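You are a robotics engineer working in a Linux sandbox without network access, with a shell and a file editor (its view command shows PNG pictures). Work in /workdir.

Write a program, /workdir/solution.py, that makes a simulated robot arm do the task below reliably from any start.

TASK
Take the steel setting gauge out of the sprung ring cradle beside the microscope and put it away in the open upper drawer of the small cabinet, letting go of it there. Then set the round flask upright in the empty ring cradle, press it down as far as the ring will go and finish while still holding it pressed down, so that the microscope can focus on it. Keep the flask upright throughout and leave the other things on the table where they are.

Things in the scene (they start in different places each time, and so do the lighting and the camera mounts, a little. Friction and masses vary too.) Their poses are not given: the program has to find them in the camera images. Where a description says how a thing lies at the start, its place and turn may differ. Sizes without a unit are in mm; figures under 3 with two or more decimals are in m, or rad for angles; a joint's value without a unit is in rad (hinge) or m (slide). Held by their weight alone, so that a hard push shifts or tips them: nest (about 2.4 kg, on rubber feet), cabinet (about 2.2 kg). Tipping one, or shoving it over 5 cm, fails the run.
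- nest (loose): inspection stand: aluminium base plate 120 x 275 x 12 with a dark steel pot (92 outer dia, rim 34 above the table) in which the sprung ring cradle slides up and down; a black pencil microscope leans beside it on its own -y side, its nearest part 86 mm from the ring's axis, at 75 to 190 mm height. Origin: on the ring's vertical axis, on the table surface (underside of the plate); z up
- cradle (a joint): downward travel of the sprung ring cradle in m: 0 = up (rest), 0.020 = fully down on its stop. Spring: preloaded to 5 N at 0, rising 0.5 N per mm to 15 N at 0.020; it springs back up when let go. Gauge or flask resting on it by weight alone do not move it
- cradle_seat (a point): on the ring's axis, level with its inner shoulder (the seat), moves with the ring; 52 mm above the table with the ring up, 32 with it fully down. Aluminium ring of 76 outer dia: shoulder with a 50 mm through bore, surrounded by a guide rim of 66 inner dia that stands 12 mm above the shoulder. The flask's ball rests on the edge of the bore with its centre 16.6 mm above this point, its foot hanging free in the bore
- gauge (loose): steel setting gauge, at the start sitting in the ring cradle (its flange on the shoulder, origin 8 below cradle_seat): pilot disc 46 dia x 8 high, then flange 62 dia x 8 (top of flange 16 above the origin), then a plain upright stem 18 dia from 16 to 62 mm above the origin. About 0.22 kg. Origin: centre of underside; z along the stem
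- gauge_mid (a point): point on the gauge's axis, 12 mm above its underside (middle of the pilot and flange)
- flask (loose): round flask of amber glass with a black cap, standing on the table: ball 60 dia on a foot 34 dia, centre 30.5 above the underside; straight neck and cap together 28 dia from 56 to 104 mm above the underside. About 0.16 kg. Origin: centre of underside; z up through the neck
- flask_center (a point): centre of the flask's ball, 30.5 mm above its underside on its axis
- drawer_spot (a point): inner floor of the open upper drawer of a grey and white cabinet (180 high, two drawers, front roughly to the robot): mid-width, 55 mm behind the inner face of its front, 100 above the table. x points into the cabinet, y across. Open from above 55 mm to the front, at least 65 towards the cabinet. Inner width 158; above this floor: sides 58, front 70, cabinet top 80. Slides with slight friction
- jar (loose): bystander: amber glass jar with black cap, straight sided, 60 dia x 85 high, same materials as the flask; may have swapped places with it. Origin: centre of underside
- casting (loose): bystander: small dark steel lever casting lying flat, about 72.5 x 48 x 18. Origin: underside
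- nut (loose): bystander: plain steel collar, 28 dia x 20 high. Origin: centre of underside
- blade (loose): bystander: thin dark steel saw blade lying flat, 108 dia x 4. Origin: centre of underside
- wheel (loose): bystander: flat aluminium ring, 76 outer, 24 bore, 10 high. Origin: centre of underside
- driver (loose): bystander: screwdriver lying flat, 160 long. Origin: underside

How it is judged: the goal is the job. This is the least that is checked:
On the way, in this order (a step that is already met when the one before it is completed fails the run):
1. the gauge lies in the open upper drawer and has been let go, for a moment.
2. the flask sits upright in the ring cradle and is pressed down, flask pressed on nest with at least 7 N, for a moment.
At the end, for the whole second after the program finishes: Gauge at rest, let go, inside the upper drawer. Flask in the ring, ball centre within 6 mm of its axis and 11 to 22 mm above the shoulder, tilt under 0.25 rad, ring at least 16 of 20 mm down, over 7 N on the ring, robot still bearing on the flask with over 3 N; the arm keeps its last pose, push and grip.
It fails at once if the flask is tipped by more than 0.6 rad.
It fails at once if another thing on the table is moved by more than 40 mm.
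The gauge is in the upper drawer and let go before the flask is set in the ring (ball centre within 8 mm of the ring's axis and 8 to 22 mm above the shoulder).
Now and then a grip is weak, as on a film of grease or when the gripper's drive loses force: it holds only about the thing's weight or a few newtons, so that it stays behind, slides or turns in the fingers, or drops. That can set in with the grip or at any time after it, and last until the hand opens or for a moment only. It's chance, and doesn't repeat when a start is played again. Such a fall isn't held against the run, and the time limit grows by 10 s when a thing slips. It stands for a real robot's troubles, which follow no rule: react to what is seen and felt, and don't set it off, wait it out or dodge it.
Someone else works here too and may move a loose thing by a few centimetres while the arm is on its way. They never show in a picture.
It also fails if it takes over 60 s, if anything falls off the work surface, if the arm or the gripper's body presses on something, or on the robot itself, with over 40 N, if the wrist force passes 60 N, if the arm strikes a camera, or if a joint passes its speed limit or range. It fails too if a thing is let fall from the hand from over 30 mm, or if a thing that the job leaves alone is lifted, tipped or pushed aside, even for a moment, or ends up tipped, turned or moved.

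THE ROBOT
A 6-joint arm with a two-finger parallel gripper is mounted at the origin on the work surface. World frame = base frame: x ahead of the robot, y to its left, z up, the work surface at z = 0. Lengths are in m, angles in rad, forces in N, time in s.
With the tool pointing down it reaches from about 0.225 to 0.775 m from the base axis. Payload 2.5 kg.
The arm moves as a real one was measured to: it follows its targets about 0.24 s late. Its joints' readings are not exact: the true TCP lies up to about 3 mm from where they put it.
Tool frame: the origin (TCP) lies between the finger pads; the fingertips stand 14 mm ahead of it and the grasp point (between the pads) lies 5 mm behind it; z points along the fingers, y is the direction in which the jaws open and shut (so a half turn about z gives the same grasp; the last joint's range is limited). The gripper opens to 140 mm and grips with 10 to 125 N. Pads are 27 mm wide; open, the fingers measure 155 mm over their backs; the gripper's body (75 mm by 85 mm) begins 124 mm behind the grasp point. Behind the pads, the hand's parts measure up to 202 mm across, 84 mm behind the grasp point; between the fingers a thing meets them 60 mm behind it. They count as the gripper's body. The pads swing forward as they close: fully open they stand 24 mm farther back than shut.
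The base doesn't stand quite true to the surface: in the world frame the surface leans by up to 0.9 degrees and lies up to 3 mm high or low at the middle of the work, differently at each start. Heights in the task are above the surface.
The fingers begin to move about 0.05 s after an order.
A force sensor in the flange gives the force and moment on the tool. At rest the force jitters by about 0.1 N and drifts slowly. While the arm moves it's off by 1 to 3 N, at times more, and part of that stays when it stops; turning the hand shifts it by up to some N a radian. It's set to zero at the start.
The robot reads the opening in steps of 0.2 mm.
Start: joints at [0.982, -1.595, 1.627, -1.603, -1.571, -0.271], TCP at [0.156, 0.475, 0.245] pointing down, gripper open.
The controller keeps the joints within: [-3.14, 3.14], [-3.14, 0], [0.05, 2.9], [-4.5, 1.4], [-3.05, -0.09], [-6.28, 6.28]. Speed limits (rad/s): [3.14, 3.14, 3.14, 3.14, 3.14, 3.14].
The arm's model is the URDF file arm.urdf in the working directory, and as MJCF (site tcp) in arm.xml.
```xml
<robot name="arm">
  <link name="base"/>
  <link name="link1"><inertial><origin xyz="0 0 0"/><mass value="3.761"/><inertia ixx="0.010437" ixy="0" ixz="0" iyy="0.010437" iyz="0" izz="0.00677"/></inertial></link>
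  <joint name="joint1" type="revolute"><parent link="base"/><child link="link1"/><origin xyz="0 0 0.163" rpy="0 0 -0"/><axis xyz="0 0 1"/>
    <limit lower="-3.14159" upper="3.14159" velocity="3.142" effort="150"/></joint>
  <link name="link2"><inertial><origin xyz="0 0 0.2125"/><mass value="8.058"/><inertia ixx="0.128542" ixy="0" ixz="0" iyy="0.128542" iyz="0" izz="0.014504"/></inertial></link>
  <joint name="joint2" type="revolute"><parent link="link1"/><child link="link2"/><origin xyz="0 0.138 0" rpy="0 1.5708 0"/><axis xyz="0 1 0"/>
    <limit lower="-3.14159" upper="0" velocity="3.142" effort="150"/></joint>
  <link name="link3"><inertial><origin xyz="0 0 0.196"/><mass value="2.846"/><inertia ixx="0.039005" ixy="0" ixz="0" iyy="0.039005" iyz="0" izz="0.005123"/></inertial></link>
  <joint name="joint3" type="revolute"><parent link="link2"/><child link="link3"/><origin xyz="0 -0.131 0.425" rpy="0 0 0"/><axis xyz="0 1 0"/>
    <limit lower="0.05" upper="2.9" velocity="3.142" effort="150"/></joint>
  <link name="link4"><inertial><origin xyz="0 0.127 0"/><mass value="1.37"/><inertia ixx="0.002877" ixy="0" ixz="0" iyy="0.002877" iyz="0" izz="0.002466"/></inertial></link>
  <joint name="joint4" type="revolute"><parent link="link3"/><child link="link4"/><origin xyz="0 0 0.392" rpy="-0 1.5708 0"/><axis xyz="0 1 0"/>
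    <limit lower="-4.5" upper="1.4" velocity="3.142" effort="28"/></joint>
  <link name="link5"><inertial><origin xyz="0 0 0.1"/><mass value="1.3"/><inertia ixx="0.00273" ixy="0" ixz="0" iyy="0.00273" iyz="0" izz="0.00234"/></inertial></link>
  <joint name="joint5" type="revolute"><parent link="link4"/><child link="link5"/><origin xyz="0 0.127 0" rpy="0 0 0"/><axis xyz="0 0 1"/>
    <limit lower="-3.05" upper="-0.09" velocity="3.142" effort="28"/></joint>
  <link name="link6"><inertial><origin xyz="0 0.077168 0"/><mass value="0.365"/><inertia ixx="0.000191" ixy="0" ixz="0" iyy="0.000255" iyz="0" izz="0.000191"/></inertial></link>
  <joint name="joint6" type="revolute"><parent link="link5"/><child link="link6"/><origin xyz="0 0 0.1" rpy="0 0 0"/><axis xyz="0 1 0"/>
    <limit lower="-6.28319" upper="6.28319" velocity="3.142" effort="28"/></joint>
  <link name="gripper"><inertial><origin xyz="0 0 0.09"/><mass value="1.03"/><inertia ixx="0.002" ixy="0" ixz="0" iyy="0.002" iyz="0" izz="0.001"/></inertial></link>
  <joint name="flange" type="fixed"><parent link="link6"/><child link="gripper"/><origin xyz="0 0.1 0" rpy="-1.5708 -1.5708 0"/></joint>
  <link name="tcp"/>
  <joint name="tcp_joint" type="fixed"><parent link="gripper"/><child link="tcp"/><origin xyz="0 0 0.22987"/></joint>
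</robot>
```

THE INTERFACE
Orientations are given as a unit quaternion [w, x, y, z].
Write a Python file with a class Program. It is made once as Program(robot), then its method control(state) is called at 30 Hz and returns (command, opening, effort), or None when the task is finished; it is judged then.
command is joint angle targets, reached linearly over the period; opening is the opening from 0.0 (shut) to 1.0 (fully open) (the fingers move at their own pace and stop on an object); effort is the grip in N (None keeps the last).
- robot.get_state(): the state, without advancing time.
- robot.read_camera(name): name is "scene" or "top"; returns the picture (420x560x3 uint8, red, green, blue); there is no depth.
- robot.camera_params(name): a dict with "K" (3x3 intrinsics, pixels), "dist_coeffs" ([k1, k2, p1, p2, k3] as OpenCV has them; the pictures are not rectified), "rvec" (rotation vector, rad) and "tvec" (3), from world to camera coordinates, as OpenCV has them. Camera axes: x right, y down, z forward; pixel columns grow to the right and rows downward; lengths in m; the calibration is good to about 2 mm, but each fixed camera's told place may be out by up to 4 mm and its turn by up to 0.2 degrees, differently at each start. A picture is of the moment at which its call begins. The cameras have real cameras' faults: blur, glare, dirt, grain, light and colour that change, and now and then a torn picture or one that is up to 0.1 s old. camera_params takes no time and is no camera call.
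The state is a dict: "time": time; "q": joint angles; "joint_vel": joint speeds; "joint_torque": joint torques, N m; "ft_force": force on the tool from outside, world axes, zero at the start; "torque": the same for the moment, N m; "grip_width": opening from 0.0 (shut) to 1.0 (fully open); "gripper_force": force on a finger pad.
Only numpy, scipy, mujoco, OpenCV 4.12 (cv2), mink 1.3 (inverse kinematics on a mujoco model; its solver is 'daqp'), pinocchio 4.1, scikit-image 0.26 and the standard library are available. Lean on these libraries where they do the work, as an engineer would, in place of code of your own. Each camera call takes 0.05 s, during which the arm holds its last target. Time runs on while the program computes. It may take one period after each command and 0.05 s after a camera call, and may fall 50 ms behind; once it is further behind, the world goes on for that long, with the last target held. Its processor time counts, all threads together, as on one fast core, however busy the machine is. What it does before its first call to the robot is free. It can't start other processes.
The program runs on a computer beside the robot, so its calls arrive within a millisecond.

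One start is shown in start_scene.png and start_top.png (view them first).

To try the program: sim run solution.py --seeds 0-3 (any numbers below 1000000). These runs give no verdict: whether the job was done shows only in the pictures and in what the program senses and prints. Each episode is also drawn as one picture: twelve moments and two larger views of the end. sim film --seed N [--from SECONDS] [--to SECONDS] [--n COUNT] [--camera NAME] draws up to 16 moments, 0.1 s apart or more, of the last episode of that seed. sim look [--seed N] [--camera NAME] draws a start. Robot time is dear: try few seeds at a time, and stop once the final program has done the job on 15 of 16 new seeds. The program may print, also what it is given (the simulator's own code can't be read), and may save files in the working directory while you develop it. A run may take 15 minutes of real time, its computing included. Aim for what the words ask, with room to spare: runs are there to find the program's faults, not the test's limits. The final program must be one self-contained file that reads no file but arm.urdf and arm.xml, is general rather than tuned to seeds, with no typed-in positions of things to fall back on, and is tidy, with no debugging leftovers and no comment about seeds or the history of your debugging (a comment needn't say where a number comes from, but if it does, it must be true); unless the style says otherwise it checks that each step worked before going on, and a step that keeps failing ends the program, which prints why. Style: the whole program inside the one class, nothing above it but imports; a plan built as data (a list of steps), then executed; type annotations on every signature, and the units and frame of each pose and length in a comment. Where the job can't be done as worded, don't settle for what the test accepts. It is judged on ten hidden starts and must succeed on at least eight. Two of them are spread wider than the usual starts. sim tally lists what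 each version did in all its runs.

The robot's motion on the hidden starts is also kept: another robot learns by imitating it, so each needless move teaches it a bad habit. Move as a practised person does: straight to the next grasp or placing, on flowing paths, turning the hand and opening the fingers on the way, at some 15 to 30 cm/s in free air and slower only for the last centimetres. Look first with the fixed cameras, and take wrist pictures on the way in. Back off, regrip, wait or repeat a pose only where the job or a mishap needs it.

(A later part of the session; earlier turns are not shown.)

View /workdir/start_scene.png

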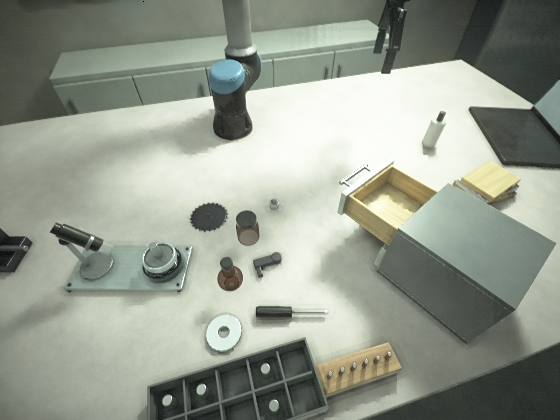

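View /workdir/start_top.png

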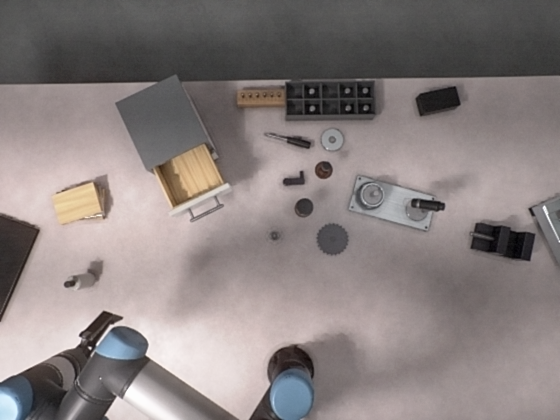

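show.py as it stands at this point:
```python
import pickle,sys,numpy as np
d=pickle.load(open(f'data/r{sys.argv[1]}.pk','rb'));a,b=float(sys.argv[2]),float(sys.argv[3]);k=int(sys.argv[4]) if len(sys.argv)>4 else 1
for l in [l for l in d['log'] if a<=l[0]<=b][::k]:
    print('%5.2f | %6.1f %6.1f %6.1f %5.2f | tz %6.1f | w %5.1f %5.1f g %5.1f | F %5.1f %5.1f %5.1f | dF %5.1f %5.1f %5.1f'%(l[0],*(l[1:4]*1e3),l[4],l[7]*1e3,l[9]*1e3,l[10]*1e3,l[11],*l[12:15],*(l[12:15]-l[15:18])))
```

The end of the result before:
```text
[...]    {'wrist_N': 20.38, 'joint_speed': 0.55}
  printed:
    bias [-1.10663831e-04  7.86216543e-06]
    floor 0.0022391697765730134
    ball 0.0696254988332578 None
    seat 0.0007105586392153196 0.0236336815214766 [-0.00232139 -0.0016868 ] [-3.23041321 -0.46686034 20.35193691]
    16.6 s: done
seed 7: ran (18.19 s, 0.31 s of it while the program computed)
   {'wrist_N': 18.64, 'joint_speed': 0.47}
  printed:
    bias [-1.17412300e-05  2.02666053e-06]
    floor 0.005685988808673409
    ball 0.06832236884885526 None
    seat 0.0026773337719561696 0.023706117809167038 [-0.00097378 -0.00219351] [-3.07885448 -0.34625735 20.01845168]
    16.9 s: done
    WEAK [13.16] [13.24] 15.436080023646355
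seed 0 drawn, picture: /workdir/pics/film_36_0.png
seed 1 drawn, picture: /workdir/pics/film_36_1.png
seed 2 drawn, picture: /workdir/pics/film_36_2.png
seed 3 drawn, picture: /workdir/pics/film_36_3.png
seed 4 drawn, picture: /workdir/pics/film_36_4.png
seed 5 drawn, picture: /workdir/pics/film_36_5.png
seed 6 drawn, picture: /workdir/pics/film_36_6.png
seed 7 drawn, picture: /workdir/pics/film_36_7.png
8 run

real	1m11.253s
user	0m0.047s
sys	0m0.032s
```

```bash
cd /workdir; python show.py 1 4.6 5.4; echo; python show.py 3 6.3 8.6 3; python -c "
import pickle;print([round(p[0],2) for p in pickle.load(open('data/r3.pk','rb'))['pics']])"; python show.py 2 2.9 3.7 6;echo; python show.py 2 4.8 5.6; echo; python show.py 7 12.0 13.6; echo; python show.py 2 14.6 18 2
```

View /workdir/pics/film_36_3.png

```text
 4.62 |  570.4 -170.3   89.0  0.27 | tz   89.0 | w  17.5  13.3 g   8.6 | F   1.7   2.8   2.3 | dF  -0.1  -0.4   3.1
 4.66 |  570.4 -170.3   89.1  0.27 | tz   89.0 | w  17.1  11.7 g  15.4 | F   1.3   2.8   1.5 | dF  -0.5  -0.4   2.4
 4.69 |  570.4 -170.4   89.1  0.27 | tz   89.0 | w  17.1  10.0 g  15.3 | F   1.3   2.7   1.3 | dF  -0.5  -0.4   2.2
 4.72 |  570.3 -170.4   89.1  0.27 | tz   89.6 | w  17.1   0.0 g  15.3 | F   1.5   2.8   1.3 | dF  -0.3  -0.4   2.2
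 4.76 |  570.3 -170.4   89.1  0.27 | tz   90.7 | w  14.9   0.0 g  58.6 | F   1.3   2.8   2.6 | dF  -0.5  -0.3   3.4
 4.79 |  570.3 -170.4   89.1  0.27 | tz   92.6 | w  14.9   0.0 g  58.7 | F   0.9   3.1   2.7 | dF  -0.9  -0.0   3.6
 4.83 |  570.3 -170.4   89.2  0.27 | tz   95.4 | w  14.9   0.0 g  58.8 | F   1.2   3.0   2.4 | dF  -0.6  -0.1   3.3
 4.86 |  570.3 -170.4   89.3  0.27 | tz   99.0 | w  14.9   0.0 g  58.8 | F   1.3   2.9   1.9 | dF  -0.5  -0.3   2.8
 4.89 |  570.3 -170.3   89.6  0.27 | tz  103.1 | w  16.6   0.0 g  25.1 | F   2.0   2.6  -1.9 | dF   0.2  -0.5  -1.0
 4.92 |  570.2 -170.2   90.1  0.27 | tz  107.5 | w  17.3   0.0 g  11.9 | F   1.4   2.6  -2.0 | dF  -0.3  -0.6  -1.1
 4.96 |  570.2 -170.2   91.1  0.27 | tz  111.7 | w  17.3   0.0 g   9.7 | F   1.7   2.1  -1.8 | dF  -0.1  -1.0  -0.9
 4.99 |  570.2 -170.2   92.6  0.27 | tz  115.7 | w  17.3   0.0 g   9.2 | F   1.9   2.2  -1.3 | dF   0.1  -0.9  -0.4
 5.03 |  570.2 -170.2   94.6  0.27 | tz  119.5 | w  17.3   0.0 g   8.8 | F   2.2   2.6  -1.5 | dF   0.4  -0.5  -0.6
 5.06 |  570.2 -170.2   97.0  0.27 | tz  123.2 | w  17.3   0.0 g   8.3 | F   1.5   3.0  -1.4 | dF  -0.3  -0.1  -0.5
 5.09 |  570.3 -170.3   99.8  0.27 | tz  127.3 | w  17.3   0.0 g   7.7 | F   1.9   3.0  -0.9 | dF   0.2  -0.1   0.0
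 5.12 |  570.3 -170.3  102.9  0.27 | tz  134.5 | w  17.3   0.0 g   7.0 | F   2.7   2.6  -0.6 | dF   0.9  -0.5   0.3
 5.21 |  570.4 -170.0  111.3  0.27 | tz  145.6 | w  17.3   0.0 g   6.2 | F   1.7   2.0  -0.7 | dF  -0.1  -1.1   0.2
 5.24 |  570.5 -169.5  115.1  0.26 | tz  151.4 | w  16.7   0.0 g   6.3 | F   1.6   3.1  -1.3 | dF  -0.2  -0.0  -0.5
 5.28 |  570.6 -168.7  118.8  0.26 | tz  157.1 | w  13.0   0.0 g   0.0 | F   2.1   1.0  -0.7 | dF   0.3  -2.2   0.2
 5.31 |  570.7 -167.0  122.7  0.25 | tz  157.1 | w   1.9   0.0 g   0.0 | F   1.4   1.2  -0.8 | dF  -0.4  -1.9   0.1

 6.32 |  513.0  -31.5  220.8 -0.45 | tz  243.5 | w  14.3   0.0 g  63.2 | F  -0.6   0.9  -3.6 | dF  -0.2   0.6  -3.0
 6.42 |  522.8   -7.5  229.2 -0.52 | tz  248.3 | w  14.3   0.0 g  63.2 | F   0.4  -0.7  -4.1 | dF   0.8  -0.9  -3.6
 6.52 |  532.9   17.1  237.3 -0.59 | tz  247.3 | w  14.3   0.0 g  63.2 | F  -0.9  -1.2  -3.5 | dF  -0.5  -1.4  -3.0
 6.62 |  543.4   42.5  242.9 -0.66 | tz  245.2 | w  14.3   0.0 g  63.2 | F   0.5  -0.4  -1.8 | dF   1.0  -0.6  -1.3
 6.77 |  559.2   81.3  245.3 -0.77 | tz  245.0 | w  14.3   0.0 g  63.2 | F   0.0  -0.5  -3.2 | dF   0.5  -0.7  -2.7
 6.87 |  569.4  106.6  245.3 -0.84 | tz  245.0 | w  14.3   0.0 g  63.2 | F   0.4  -1.8  -4.1 | dF   0.8  -2.0  -3.6
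 6.97 |  580.1  132.4  245.4 -0.91 | tz  245.0 | w  14.3   0.0 g  63.2 | F   0.7  -0.0  -3.4 | dF   1.2  -0.3  -2.9
 7.07 |  590.8  158.7  245.4 -0.98 | tz  241.7 | w  14.3   0.0 g  63.2 | F   0.7  -1.9  -2.6 | dF   1.1  -2.1  -2.0
 7.22 |  606.3  196.4  243.6 -1.09 | tz  204.4 | w  14.3   0.0 g  63.2 | F   0.2  -1.4  -3.4 | dF   0.6  -1.6  -2.9
 7.32 |  613.1  214.1  234.9 -1.14 | tz  177.0 | w  14.3   0.0 g  63.2 | F   0.6   0.2  -0.4 | dF   1.0  -0.0   0.2
 7.42 |  615.9  221.5  215.5 -1.16 | tz  167.8 | w  14.3   0.0 g  63.2 | F   0.7  -0.2  -3.3 | dF   1.2  -0.4  -2.7
 7.52 |  616.0  222.7  194.3 -1.16 | tz  162.4 | w  14.3   0.0 g  63.2 | F   1.3  -1.0  -5.3 | dF   1.8  -1.2  -4.8
 7.62 |  615.6  222.6  179.5 -1.16 | tz  156.5 | w  14.3   0.0 g  63.2 | F   0.2  -1.2  -4.0 | dF   0.7  -1.5  -3.4
 7.72 |  615.3  222.3  169.3 -1.16 | tz  155.5 | w  14.3   0.0 g  63.2 | F   0.2  -1.9  -3.6 | dF   0.6  -2.2  -3.0
 7.82 |  615.1  222.2  162.2 -1.16 | tz  155.4 | w  14.3   0.0 g  63.2 | F   0.4  -1.8  -3.2 | dF   0.2  -0.2   0.3
 7.92 |  615.0  222.2  158.5 -1.16 | tz  153.6 | w  14.3   0.0 g  63.2 | F   0.3  -1.7  -3.1 | dF   0.1  -0.0   0.4
 8.02 |  614.9  222.1  156.3 -1.16 | tz  151.6 | w  14.3   0.0 g  63.2 | F   0.2  -1.5  -2.6 | dF   0.0   0.2   0.8
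 8.12 |  614.9  222.1  154.4 -1.16 | tz  149.6 | w  14.3   0.0 g  63.2 | F   0.4  -2.0  -2.8 | dF   0.2  -0.3   0.7
 8.22 |  614.9  222.1  152.5 -1.16 | tz  147.6 | w  14.3   0.0 g  63.2 | F   0.1  -1.5  -3.4 | dF  -0.0   0.1   0.1
 8.32 |  614.9  222.1  150.5 -1.16 | tz  145.6 | w  14.3   0.0 g  63.2 | F   0.3  -1.9  -3.0 | dF   0.2  -0.2   0.5
 8.42 |  615.3  222.3  149.3 -1.16 | tz  149.4 | w  14.3  50.0 g  64.6 | F  -1.3  -0.7  12.3 | dF  -1.4   0.9  15.8
 8.52 |  615.0  222.2  148.1 -1.16 | tz  155.9 | w  32.4  58.0 g   0.0 | F   0.4  -1.3  -1.1 | dF   0.3   0.3   2.4
[0.0, 0.05, 0.1, 0.15, 1.02, 1.47, 1.92, 2.37, 2.82, 3.27, 3.72, 5.37, 5.82, 6.27, 6.72, 7.17, 8.92, 9.37, 9.82, 10.27, 10.72, 12.8, 13.25]
 2.92 |  423.2  -39.5  171.9 -0.27 | tz  161.9 | w  55.1  55.0 g   0.0 | F  -0.9   1.5  -0.4 | dF  -0.9   1.5  -0.4
 3.12 |  448.6  -89.2  165.0 -0.27 | tz  154.9 | w  55.1  55.0 g   0.0 | F  -0.1  -0.1  -0.3 | dF  -0.1  -0.1  -0.3
 3.38 |  480.1 -150.9  156.3 -0.26 | tz  146.0 | w  55.1  55.0 g   0.0 | F  -0.7  -0.0   1.0 | dF  -0.7  -0.0   1.0
 3.58 |  505.6 -200.7  149.4 -0.25 | tz  138.9 | w  55.1  55.0 g   0.0 | F   0.6   0.5   0.6 | dF   0.6   0.5   0.6

 4.81 |  556.1 -301.6   88.9 -0.25 | tz   89.0 | w  25.7  21.7 g   0.0 | F   0.3   0.4   0.3 | dF   0.2   0.3   0.3
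 4.84 |  556.1 -301.6   88.9 -0.25 | tz   89.0 | w  24.0  20.0 g   0.0 | F   0.0   0.6   0.3 | dF  -0.0   0.4   0.3
 4.88 |  556.1 -301.6   88.9 -0.25 | tz   89.0 | w  22.3  18.3 g   0.7 | F  -1.5   0.1   1.4 | dF  -1.6  -0.1   1.4
 4.91 |  556.1 -301.6   88.9 -0.25 | tz   89.0 | w  20.6  16.7 g   0.1 | F  -0.3   0.3   0.3 | dF  -0.3   0.1   0.4
 4.94 |  555.9 -301.6   88.9 -0.25 | tz   89.0 | w  19.0  15.0 g   2.3 | F  -4.2   1.2   2.8 | dF  -4.3   1.0   2.9
 4.97 |  555.7 -301.5   88.9 -0.25 | tz   89.0 | w  17.5  13.3 g   7.9 | F  -6.4   1.7   3.0 | dF  -6.5   1.5   3.0
 5.01 |  555.5 -301.5   88.8 -0.25 | tz   89.0 | w  16.9  11.7 g  15.8 | F  -5.3   1.5   2.4 | dF  -5.4   1.3   2.5
 5.04 |  555.4 -301.5   88.8 -0.25 | tz   89.0 | w  16.9  10.0 g  15.8 | F  -5.2   1.5   2.5 | dF  -5.3   1.3   2.5
 5.08 |  555.4 -301.5   88.9 -0.25 | tz   89.0 | w  16.9   8.3 g  15.8 | F  -4.6   1.5   2.7 | dF  -4.7   1.3   2.7
 5.11 |  555.3 -301.5   88.9 -0.25 | tz   89.0 | w  16.9   6.7 g  15.7 | F  -3.9   0.9   2.4 | dF  -4.0   0.7   2.5
 5.14 |  555.2 -301.5   88.9 -0.25 | tz   89.0 | w  16.9   5.0 g  15.7 | F  -3.4   0.9   2.8 | dF  -3.5   0.7   2.9
 5.17 |  555.1 -301.5   89.0 -0.25 | tz   89.0 | w  16.9   3.3 g  15.7 | F  -3.0   1.0   2.5 | dF  -3.1   0.8   2.6
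 5.21 |  555.1 -301.4   89.0 -0.25 | tz   89.0 | w  16.9   1.7 g  15.7 | F  -2.6   0.5   2.7 | dF  -2.7   0.3   2.8
 5.24 |  555.0 -301.4   89.0 -0.25 | tz   89.0 | w  16.9   0.0 g  15.6 | F  -2.2   0.6   2.4 | dF  -2.3   0.4   2.4
 5.28 |  555.0 -301.4   89.1 -0.25 | tz   89.0 | w  16.9   0.0 g  15.6 | F  -1.8   0.3   2.7 | dF  -1.9   0.1   2.7
 5.31 |  554.9 -301.4   89.1 -0.25 | tz   89.0 | w  16.9   0.0 g  15.6 | F  -1.5   0.7   2.5 | dF  -1.6   0.5   2.6
 5.34 |  554.9 -301.4   89.1 -0.25 | tz   89.0 | w  16.9   0.0 g  15.6 | F  -1.4   0.3   2.6 | dF  -1.5   0.1   2.6
 5.38 |  554.9 -301.4   89.1 -0.25 | tz   89.6 | w  16.9   0.0 g  15.6 | F  -1.2   0.6   2.5 | dF  -1.3   0.4   2.5
 5.41 |  554.9 -301.4   89.2 -0.25 | tz   90.7 | w  14.3   0.0 g  63.4 | F  -1.0   0.5   2.7 | dF  -1.1   0.3   2.8
 5.44 |  554.9 -301.4   89.2 -0.25 | tz   92.6 | w  14.3   0.0 g  63.4 | F  -1.0   0.4   2.8 | dF  -1.1   0.2   2.8
 5.47 |  554.9 -301.4   89.2 -0.25 | tz   95.4 | w  14.3   0.0 g  63.4 | F  -0.6   0.1   2.5 | dF  -0.7  -0.1   2.6
 5.51 |  554.8 -301.3   89.4 -0.25 | tz   99.0 | w  14.3   0.0 g  63.4 | F  -1.1   0.0   2.3 | dF  -1.2  -0.1   2.4
 5.54 |  554.8 -301.3   89.7 -0.25 | tz  103.1 | w  14.3   0.0 g  63.1 | F  -0.2  -0.1  -2.2 | dF  -0.3  -0.3  -2.1
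 5.58 |  554.7 -301.2   90.1 -0.25 | tz  107.5 | w  14.3   0.0 g  63.1 | F  -0.2   0.3  -2.7 | dF  -0.3   0.2  -2.6

12.01 |  620.4  -23.6   68.9 -0.17 | tz   63.6 | w  32.9  33.0 g   0.6 | F  -0.3   0.3   1.1 | dF  -0.1  -0.2   1.7
12.04 |  620.5  -23.6   68.3 -0.17 | tz   68.3 | w  32.9  31.3 g   3.0 | F  -0.3   0.7   6.7 | dF   0.0   0.1   5.4
12.07 |  620.8  -23.7   68.0 -0.17 | tz   68.3 | w  32.9  29.7 g   5.0 | F  -1.7   0.6  12.9 | dF  -1.4   0.1  11.6
12.11 |  621.0  -23.8   67.9 -0.17 | tz   68.3 | w  32.0  28.0 g  12.9 | F  -4.3   1.3  22.2 | dF  -4.0   0.8  20.9
12.14 |  621.2  -23.8   68.0 -0.17 | tz   68.3 | w  31.1  26.3 g  15.7 | F  -3.8   1.0  19.8 | dF  -3.5   0.5  18.5
12.18 |  621.3  -23.8   68.2 -0.17 | tz   68.3 | w  30.7  24.7 g  14.5 | F  -3.0   0.6  16.3 | dF  -2.7   0.1  15.0
12.21 |  621.2  -23.8   68.3 -0.17 | tz   68.3 | w  30.7  23.0 g  13.4 | F  -1.9   0.5  13.9 | dF  -1.6   0.0  12.6
12.24 |  621.0  -23.8   68.4 -0.17 | tz   68.3 | w  30.5  21.3 g  12.4 | F  -1.1   0.5  11.1 | dF  -0.8   0.0   9.8
12.28 |  620.9  -23.8   68.5 -0.17 | tz   68.3 | w  30.1  19.7 g  11.9 | F  -0.4   0.2  10.2 | dF  -0.1  -0.4   8.8
12.31 |  620.9  -23.8   68.6 -0.17 | tz   68.9 | w  29.8   0.0 g  11.4 | F   0.2   0.2   9.0 | dF   0.6  -0.3   7.7
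12.34 |  621.0  -23.8   68.9 -0.17 | tz   70.0 | w  26.0   0.0 g  59.3 | F   1.6   0.3  10.0 | dF   2.0  -0.2   8.7
12.38 |  620.9  -23.8   68.9 -0.17 | tz   72.0 | w  26.0   0.0 g  58.8 | F   1.6   0.0   7.8 | dF   1.9  -0.5   6.5
12.41 |  620.8  -23.8   69.0 -0.17 | tz   74.8 | w  26.0   0.0 g  58.5 | F   1.0  -0.1   6.1 | dF   1.3  -0.6   4.8
12.44 |  620.7  -23.7   69.0 -0.17 | tz   78.3 | w  26.0   0.0 g  58.1 | F   0.4  -0.0   3.2 | dF   0.7  -0.6   1.9
12.47 |  620.4  -23.7   69.2 -0.17 | tz   82.4 | w  26.0   0.0 g  57.9 | F  -0.3  -0.2  -0.8 | dF   0.0  -0.8  -2.2
12.51 |  620.0  -23.6   69.5 -0.17 | tz   86.8 | w  26.0   0.0 g  58.0 | F  -0.7   0.2  -2.4 | dF  -0.4  -0.3  -3.7
12.54 |  619.9  -23.5   70.3 -0.17 | tz   91.5 | w  26.0   0.0 g  58.0 | F  -0.5   0.3  -3.0 | dF  -0.2  -0.3  -4.3
12.57 |  619.8  -23.5   71.8 -0.17 | tz   96.8 | w  26.0   0.0 g  58.0 | F  -0.5   0.3  -2.6 | dF  -0.2  -0.2  -4.0
12.61 |  619.8  -23.5   73.7 -0.17 | tz  102.6 | w  26.0   0.0 g  58.0 | F   0.4   0.4  -3.2 | dF   0.7  -0.1  -4.5
12.64 |  619.8  -23.5   76.2 -0.17 | tz  108.6 | w  26.0   0.0 g  58.0 | F   0.2   1.0  -2.7 | dF   0.5   0.5  -4.0
12.68 |  619.9  -23.5   79.1 -0.17 | tz  114.4 | w  26.0   0.0 g  58.0 | F   0.1   1.2  -2.5 | dF   0.4   0.7  -3.8
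12.71 |  619.9  -23.6   82.5 -0.17 | tz  121.7 | w  26.0   0.0 g  58.0 | F  -0.8   0.9  -2.3 | dF  -0.5   0.3  -3.6
12.79 |  620.1  -25.3   93.0 -0.17 | tz  127.7 | w  26.0   0.0 g  58.0 | F   0.2   1.3  -2.7 | dF   0.5   0.7  -4.1
12.82 |  620.3  -27.3   97.7 -0.17 | tz  129.2 | w  26.0   0.0 g  58.1 | F  -0.3   1.4  -1.4 | dF  -0.0   0.9  -2.7
12.86 |  620.5  -29.9  102.3 -0.17 | tz  130.3 | w  26.0   0.0 g  58.1 | F  -0.3   2.4  -1.5 | dF   0.1   1.9  -2.9
12.89 |  620.7  -33.5  106.6 -0.17 | tz  131.4 | w  26.0   0.0 g  58.1 | F  -1.2   3.1  -0.8 | dF  -0.9   2.5  -2.2
12.93 |  620.9  -38.8  110.7 -0.17 | tz  133.2 | w  26.0   0.0 g  58.1 | F  -1.2   3.0  -0.9 | dF  -0.9   2.5  -2.2
12.96 |  621.2  -45.5  114.4 -0.17 | tz  135.4 | w  26.0   0.0 g  58.1 | F  -1.1   2.7  -0.4 | dF  -0.8   2.1  -1.8
12.99 |  621.5  -53.2  117.8 -0.17 | tz  137.8 | w  26.0   0.0 g  58.1 | F  -0.1   2.1  -1.5 | dF   0.2   1.5  -2.8
13.03 |  621.8  -61.6  120.7 -0.17 | tz  140.2 | w  26.0   0.0 g  58.1 | F   0.4   1.7  -0.4 | dF   0.7   1.2  -1.8
13.06 |  622.0  -70.4  123.3 -0.17 | tz  142.6 | w  26.0   0.0 g  58.1 | F  -0.6   0.2  -0.8 | dF  -0.3  -0.3  -2.1
13.09 |  622.2  -79.4  125.9 -0.17 | tz  145.0 | w  26.0   0.0 g  60.9 | F  -0.4   0.5  -1.5 | dF  -0.1  -0.0  -2.9
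13.12 |  622.5  -88.6  128.3 -0.17 | tz  147.3 | w  26.0   0.0 g  60.4 | F  -0.7   0.7  -1.3 | dF  -0.4   0.1  -2.6
13.16 |  622.7  -97.7  130.7 -0.17 | tz  150.9 | w  26.8   0.0 g  32.9 | F  -0.7   0.7  -1.7 | dF  -0.4   0.2  -3.0
13.24 |  623.2 -120.7  136.7 -0.17 | tz  155.2 | w  25.7   0.0 g  15.4 | F  -0.2   0.2  -2.4 | dF   0.1  -0.4  -3.8
13.28 |  623.4 -130.0  139.1 -0.17 | tz  156.7 | w  25.7   0.0 g  62.8 | F   0.3  -0.7  -1.8 | dF   0.6  -1.3  -3.1
13.31 |  623.5 -138.8  141.4 -0.17 | tz  157.6 | w  25.7   0.0 g  62.8 | F   0.7  -0.8  -2.3 | dF   1.0  -1.3  -3.6
13.34 |  623.7 -147.3  143.6 -0.17 | tz  157.9 | w  25.7   0.0 g  62.8 | F   1.0  -0.2  -2.4 | dF   1.3  -0.7  -3.7
13.38 |  623.8 -156.2  145.7 -0.17 | tz  157.7 | w  25.7   0.0 g  62.8 | F  -0.5  -0.7  -1.7 | dF  -0.2  -1.2  -3.0
13.41 |  624.0 -165.3  147.9 -0.17 | tz  157.1 | w  25.7   0.0 g  62.8 | F  -0.2   0.3  -1.9 | dF   0.1  -0.2  -3.2
13.44 |  624.3 -174.5  149.9 -0.17 | tz  156.4 | w  25.7   0.0 g  62.8 | F   0.3  -0.0  -1.5 | dF   0.6  -0.6  -2.8
13.47 |  624.5 -183.7  151.5 -0.17 | tz  155.7 | w  25.7   0.0 g  62.8 | F   0.3   0.6  -1.9 | dF   0.6   0.0  -3.3
13.51 |  624.7 -193.0  152.8 -0.17 | tz  155.2 | w  25.7   0.0 g  62.8 | F  -0.5   0.2  -1.4 | dF  -0.2  -0.4  -2.8
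13.54 |  624.9 -202.4  153.8 -0.17 | tz  154.7 | w  25.7   0.0 g  62.8 | F  -0.0  -0.2  -3.3 | dF   0.3  -0.8  -4.6
13.57 |  625.0 -211.7  154.4 -0.17 | tz  153.8 | w  25.7   0.0 g  62.8 | F  -0.1   0.3  -2.0 | dF   0.2  -0.2  -3.3

14.62 |  579.7 -245.7  154.6 -0.25 | tz  152.4 | w  26.0   0.0 g  62.5 | F   0.1   1.3  -0.9 | dF   0.2   1.2  -2.2
14.69 |  572.6 -262.4  155.1 -0.25 | tz  146.7 | w  26.0   0.0 g  62.5 | F   0.6  -0.2  -1.0 | dF   0.6  -0.2  -2.2
14.76 |  565.9 -278.1  154.4 -0.25 | tz  138.6 | w  26.0   0.0 g  62.5 | F  -0.8  -0.7  -1.0 | dF  -0.7  -0.8  -2.3
14.82 |  560.5 -290.4  152.1 -0.25 | tz  130.5 | w  26.0   0.0 g  62.5 | F  -0.7  -1.9  -1.4 | dF  -0.7  -1.9  -2.7
14.89 |  557.0 -297.9  148.0 -0.25 | tz  125.3 | w  26.0   0.0 g  62.5 | F  -0.3  -1.0  -1.4 | dF  -0.2  -1.1  -2.7
14.96 |  555.4 -301.1  142.5 -0.25 | tz  123.1 | w  26.0   0.0 g  62.5 | F  -1.0  -1.2  -1.5 | dF  -0.9  -1.2  -2.7
15.03 |  554.9 -301.8  136.7 -0.25 | tz  122.4 | w  26.0   0.0 g  62.5 | F  -0.7  -0.8  -2.1 | dF  -0.7  -0.8  -3.4
15.09 |  554.7 -301.8  131.7 -0.25 | tz  121.6 | w  26.0   0.0 g  62.5 | F  -1.1   0.4  -2.1 | dF  -1.1   0.4  -3.4
15.16 |  554.7 -301.6  128.1 -0.25 | tz  119.9 | w  26.0   0.0 g  62.5 | F  -0.3   0.4  -2.1 | dF   0.4   0.7  -0.2
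15.22 |  554.8 -301.4  125.6 -0.25 | tz  117.8 | w  26.0   0.0 g  62.5 | F   0.4   0.1  -1.9 | dF   1.1   0.5  -0.0
15.29 |  554.8 -301.4  123.5 -0.25 | tz  115.9 | w  26.0   0.0 g  62.5 | F  -0.0  -0.1  -1.7 | dF   0.7   0.3   0.2
15.36 |  554.8 -301.3  121.4 -0.25 | tz  113.9 | w  26.0   0.0 g  62.5 | F  -0.0   0.6  -1.4 | dF   0.7   0.9   0.5
15.43 |  554.8 -301.3  119.5 -0.25 | tz  111.8 | w  26.0   0.0 g  62.5 | F   0.5   0.2  -1.4 | dF   1.2   0.5   0.4
15.49 |  554.8 -301.3  117.5 -0.25 | tz  109.8 | w  26.0   0.0 g  62.5 | F  -0.1   0.3  -0.8 | dF   0.6   0.6   1.1
15.56 |  554.8 -301.2  115.5 -0.25 | tz  107.9 | w  26.0   0.0 g  62.5 | F  -0.5   0.0  -1.5 | dF   0.2   0.4   0.4
15.62 |  554.8 -301.2  113.5 -0.25 | tz  105.9 | w  26.0   0.0 g  62.5 | F  -0.0  -0.1  -1.5 | dF   0.7   0.3   0.3
15.69 |  554.8 -301.2  111.5 -0.25 | tz  103.8 | w  26.0   0.0 g  62.5 | F   0.2   0.1  -1.5 | dF   0.9   0.4   0.3
15.76 |  554.8 -301.3  109.6 -0.25 | tz  101.9 | w  26.0   0.0 g  62.6 | F  -1.1  -0.6  -0.6 | dF  -0.4  -0.3   1.3
15.82 |  554.7 -301.7  107.7 -0.25 | tz  100.8 | w  26.0   0.0 g  63.0 | F  -2.9  -2.6   2.9 | dF  -2.2  -2.3   4.8
15.89 |  554.6 -301.9  106.0 -0.25 | tz   98.8 | w  26.0   0.0 g  63.1 | F  -2.7  -2.7   3.8 | dF  -2.0  -2.4   5.6
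15.96 |  554.6 -302.0  104.3 -0.25 | tz   96.8 | w  26.0   0.0 g  63.2 | F  -2.7  -3.1   4.8 | dF  -2.0  -2.7   6.6
16.02 |  554.6 -302.2  102.6 -0.25 | tz   94.8 | w  26.0   0.0 g  63.3 | F  -3.4  -3.8   5.4 | dF  -2.7  -3.4   7.3
16.09 |  554.6 -302.3  100.9 -0.25 | tz   92.8 | w  26.0   0.0 g  63.4 | F  -3.8  -3.2   6.0 | dF  -3.1  -2.8   7.8
16.16 |  554.5 -302.4   99.1 -0.25 | tz   90.8 | w  26.0   0.0 g  63.5 | F  -4.2  -4.1   6.3 | dF  -3.5  -3.7   8.2
16.23 |  554.5 -302.6   97.3 -0.25 | tz   88.8 | w  26.0   0.0 g  63.6 | F  -4.4  -5.0   7.4 | dF  -3.7  -4.6   9.3
16.29 |  554.4 -302.8   95.4 -0.25 | tz   87.0 | w  26.0   0.0 g  63.7 | F  -4.7  -5.0   7.8 | dF  -4.0  -4.6   9.7
16.36 |  554.2 -303.0   93.5 -0.25 | tz   86.1 | w  26.0   0.0 g  63.8 | F  -5.5  -5.3   8.7 | dF  -4.8  -4.9  10.6
16.43 |  554.1 -303.2   91.6 -0.25 | tz   85.0 | w  26.0   0.0 g  64.0 | F  -6.0  -5.6   9.1 | dF  -5.3  -5.2  11.0
16.49 |  553.9 -303.5   90.0 -0.25 | tz   84.2 | w  26.0   0.0 g  64.1 | F  -6.7  -6.6   9.8 | dF  -6.0  -6.2  11.6
16.56 |  553.7 -303.7   88.6 -0.25 | tz   83.9 | w  26.0   0.0 g  64.1 | F  -7.5  -6.6  10.6 | dF  -6.8  -6.2  12.4
16.62 |  553.4 -303.9   87.4 -0.25 | tz   83.0 | w  26.0   0.0 g  64.2 | F  -8.5  -6.2  10.4 | dF  -7.8  -5.8  12.3
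16.69 |  553.2 -304.2   86.4 -0.25 | tz   82.4 | w  26.0   0.0 g  64.2 | F  -8.6  -7.0  10.7 | dF  -7.9  -6.6  12.6
16.76 |  552.9 -304.4   85.6 -0.25 | tz   81.9 | w  26.0   0.0 g  64.3 | F  -9.1  -7.3  11.0 | dF  -8.5  -6.9  12.9
16.82 |  552.7 -304.6   84.8 -0.25 | tz   81.6 | w  26.0   0.0 g  64.3 | F  -9.2  -6.8  11.3 | dF  -8.5  -6.4  13.2
16.89 |  552.5 -304.7   84.2 -0.25 | tz   81.4 | w  26.0   0.0 g  64.3 | F  -8.4  -6.6  11.6 | dF  -7.7  -6.2  13.5
16.96 |  552.3 -304.9   83.6 -0.25 | tz   81.1 | w  26.0   0.0 g  64.3 | F  -7.4  -5.5  11.8 | dF  -6.7  -5.1  13.6
17.02 |  552.2 -305.0   83.2 -0.25 | tz   80.5 | w  26.0   0.0 g  64.4 | F  -6.3  -5.0  11.5 | dF  -5.7  -4.6  13.4
17.09 |  552.1 -305.0   82.9 -0.25 | tz   80.6 | w  26.0   0.0 g  64.4 | F  -5.8  -4.4  12.0 | dF  -5.1  -4.0  13.8
17.16 |  552.0 -305.1   82.6 -0.25 | tz   80.4 | w  26.0   0.0 g  64.4 | F  -5.5  -4.0  12.1 | dF  -4.8  -3.6  14.0
17.23 |  551.9 -305.1   82.3 -0.25 | tz   80.2 | w  26.0   0.0 g  64.4 | F  -4.8  -3.3  12.1 | dF  -4.1  -2.9  14.0
17.29 |  551.9 -305.2   82.0 -0.25 | tz   80.0 | w  26.0   0.0 g  64.4 | F  -4.4  -3.2  12.1 | dF  -3.7  -2.8  14.0
17.36 |  551.8 -305.2   81.8 -0.25 | tz   79.8 | w  26.0   0.0 g  64.5 | F  -4.5  -2.8  13.6 | dF  -3.8  -2.5  15.5
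17.43 |  551.8 -305.3   81.7 -0.25 | tz   79.6 | w  26.0   0.0 g  64.7 | F  -4.8  -2.4  14.8 | dF  -4.1  -2.0  16.7
17.49 |  551.8 -305.3   81.7 -0.25 | tz   79.4 | w  26.0   0.0 g  64.9 | F  -4.7  -2.0  16.3 | dF  -4.0  -1.7  18.2
17.56 |  551.7 -305.3   81.6 -0.25 | tz   79.8 | w  26.0   0.0 g  65.0 | F  -4.7  -1.5  18.1 | dF  -4.0  -1.2  19.9
17.62 |  551.7 -305.3   81.6 -0.25 | tz   79.8 | w  26.0   0.0 g  65.2 | F  -4.8  -1.4  18.7 | dF  -4.1  -1.1  20.6
17.69 |  551.7 -305.3   81.5 -0.25 | tz   79.7 | w  26.0   0.0 g  65.2 | F  -4.7  -1.4  18.7 | dF  -4.0  -1.1  20.6
17.76 |  551.7 -305.3   81.6 -0.25 | tz   79.7 | w  26.0   0.0 g  65.1 | F  -4.1  -1.2  18.7 | dF  -3.4  -0.8  20.6
```

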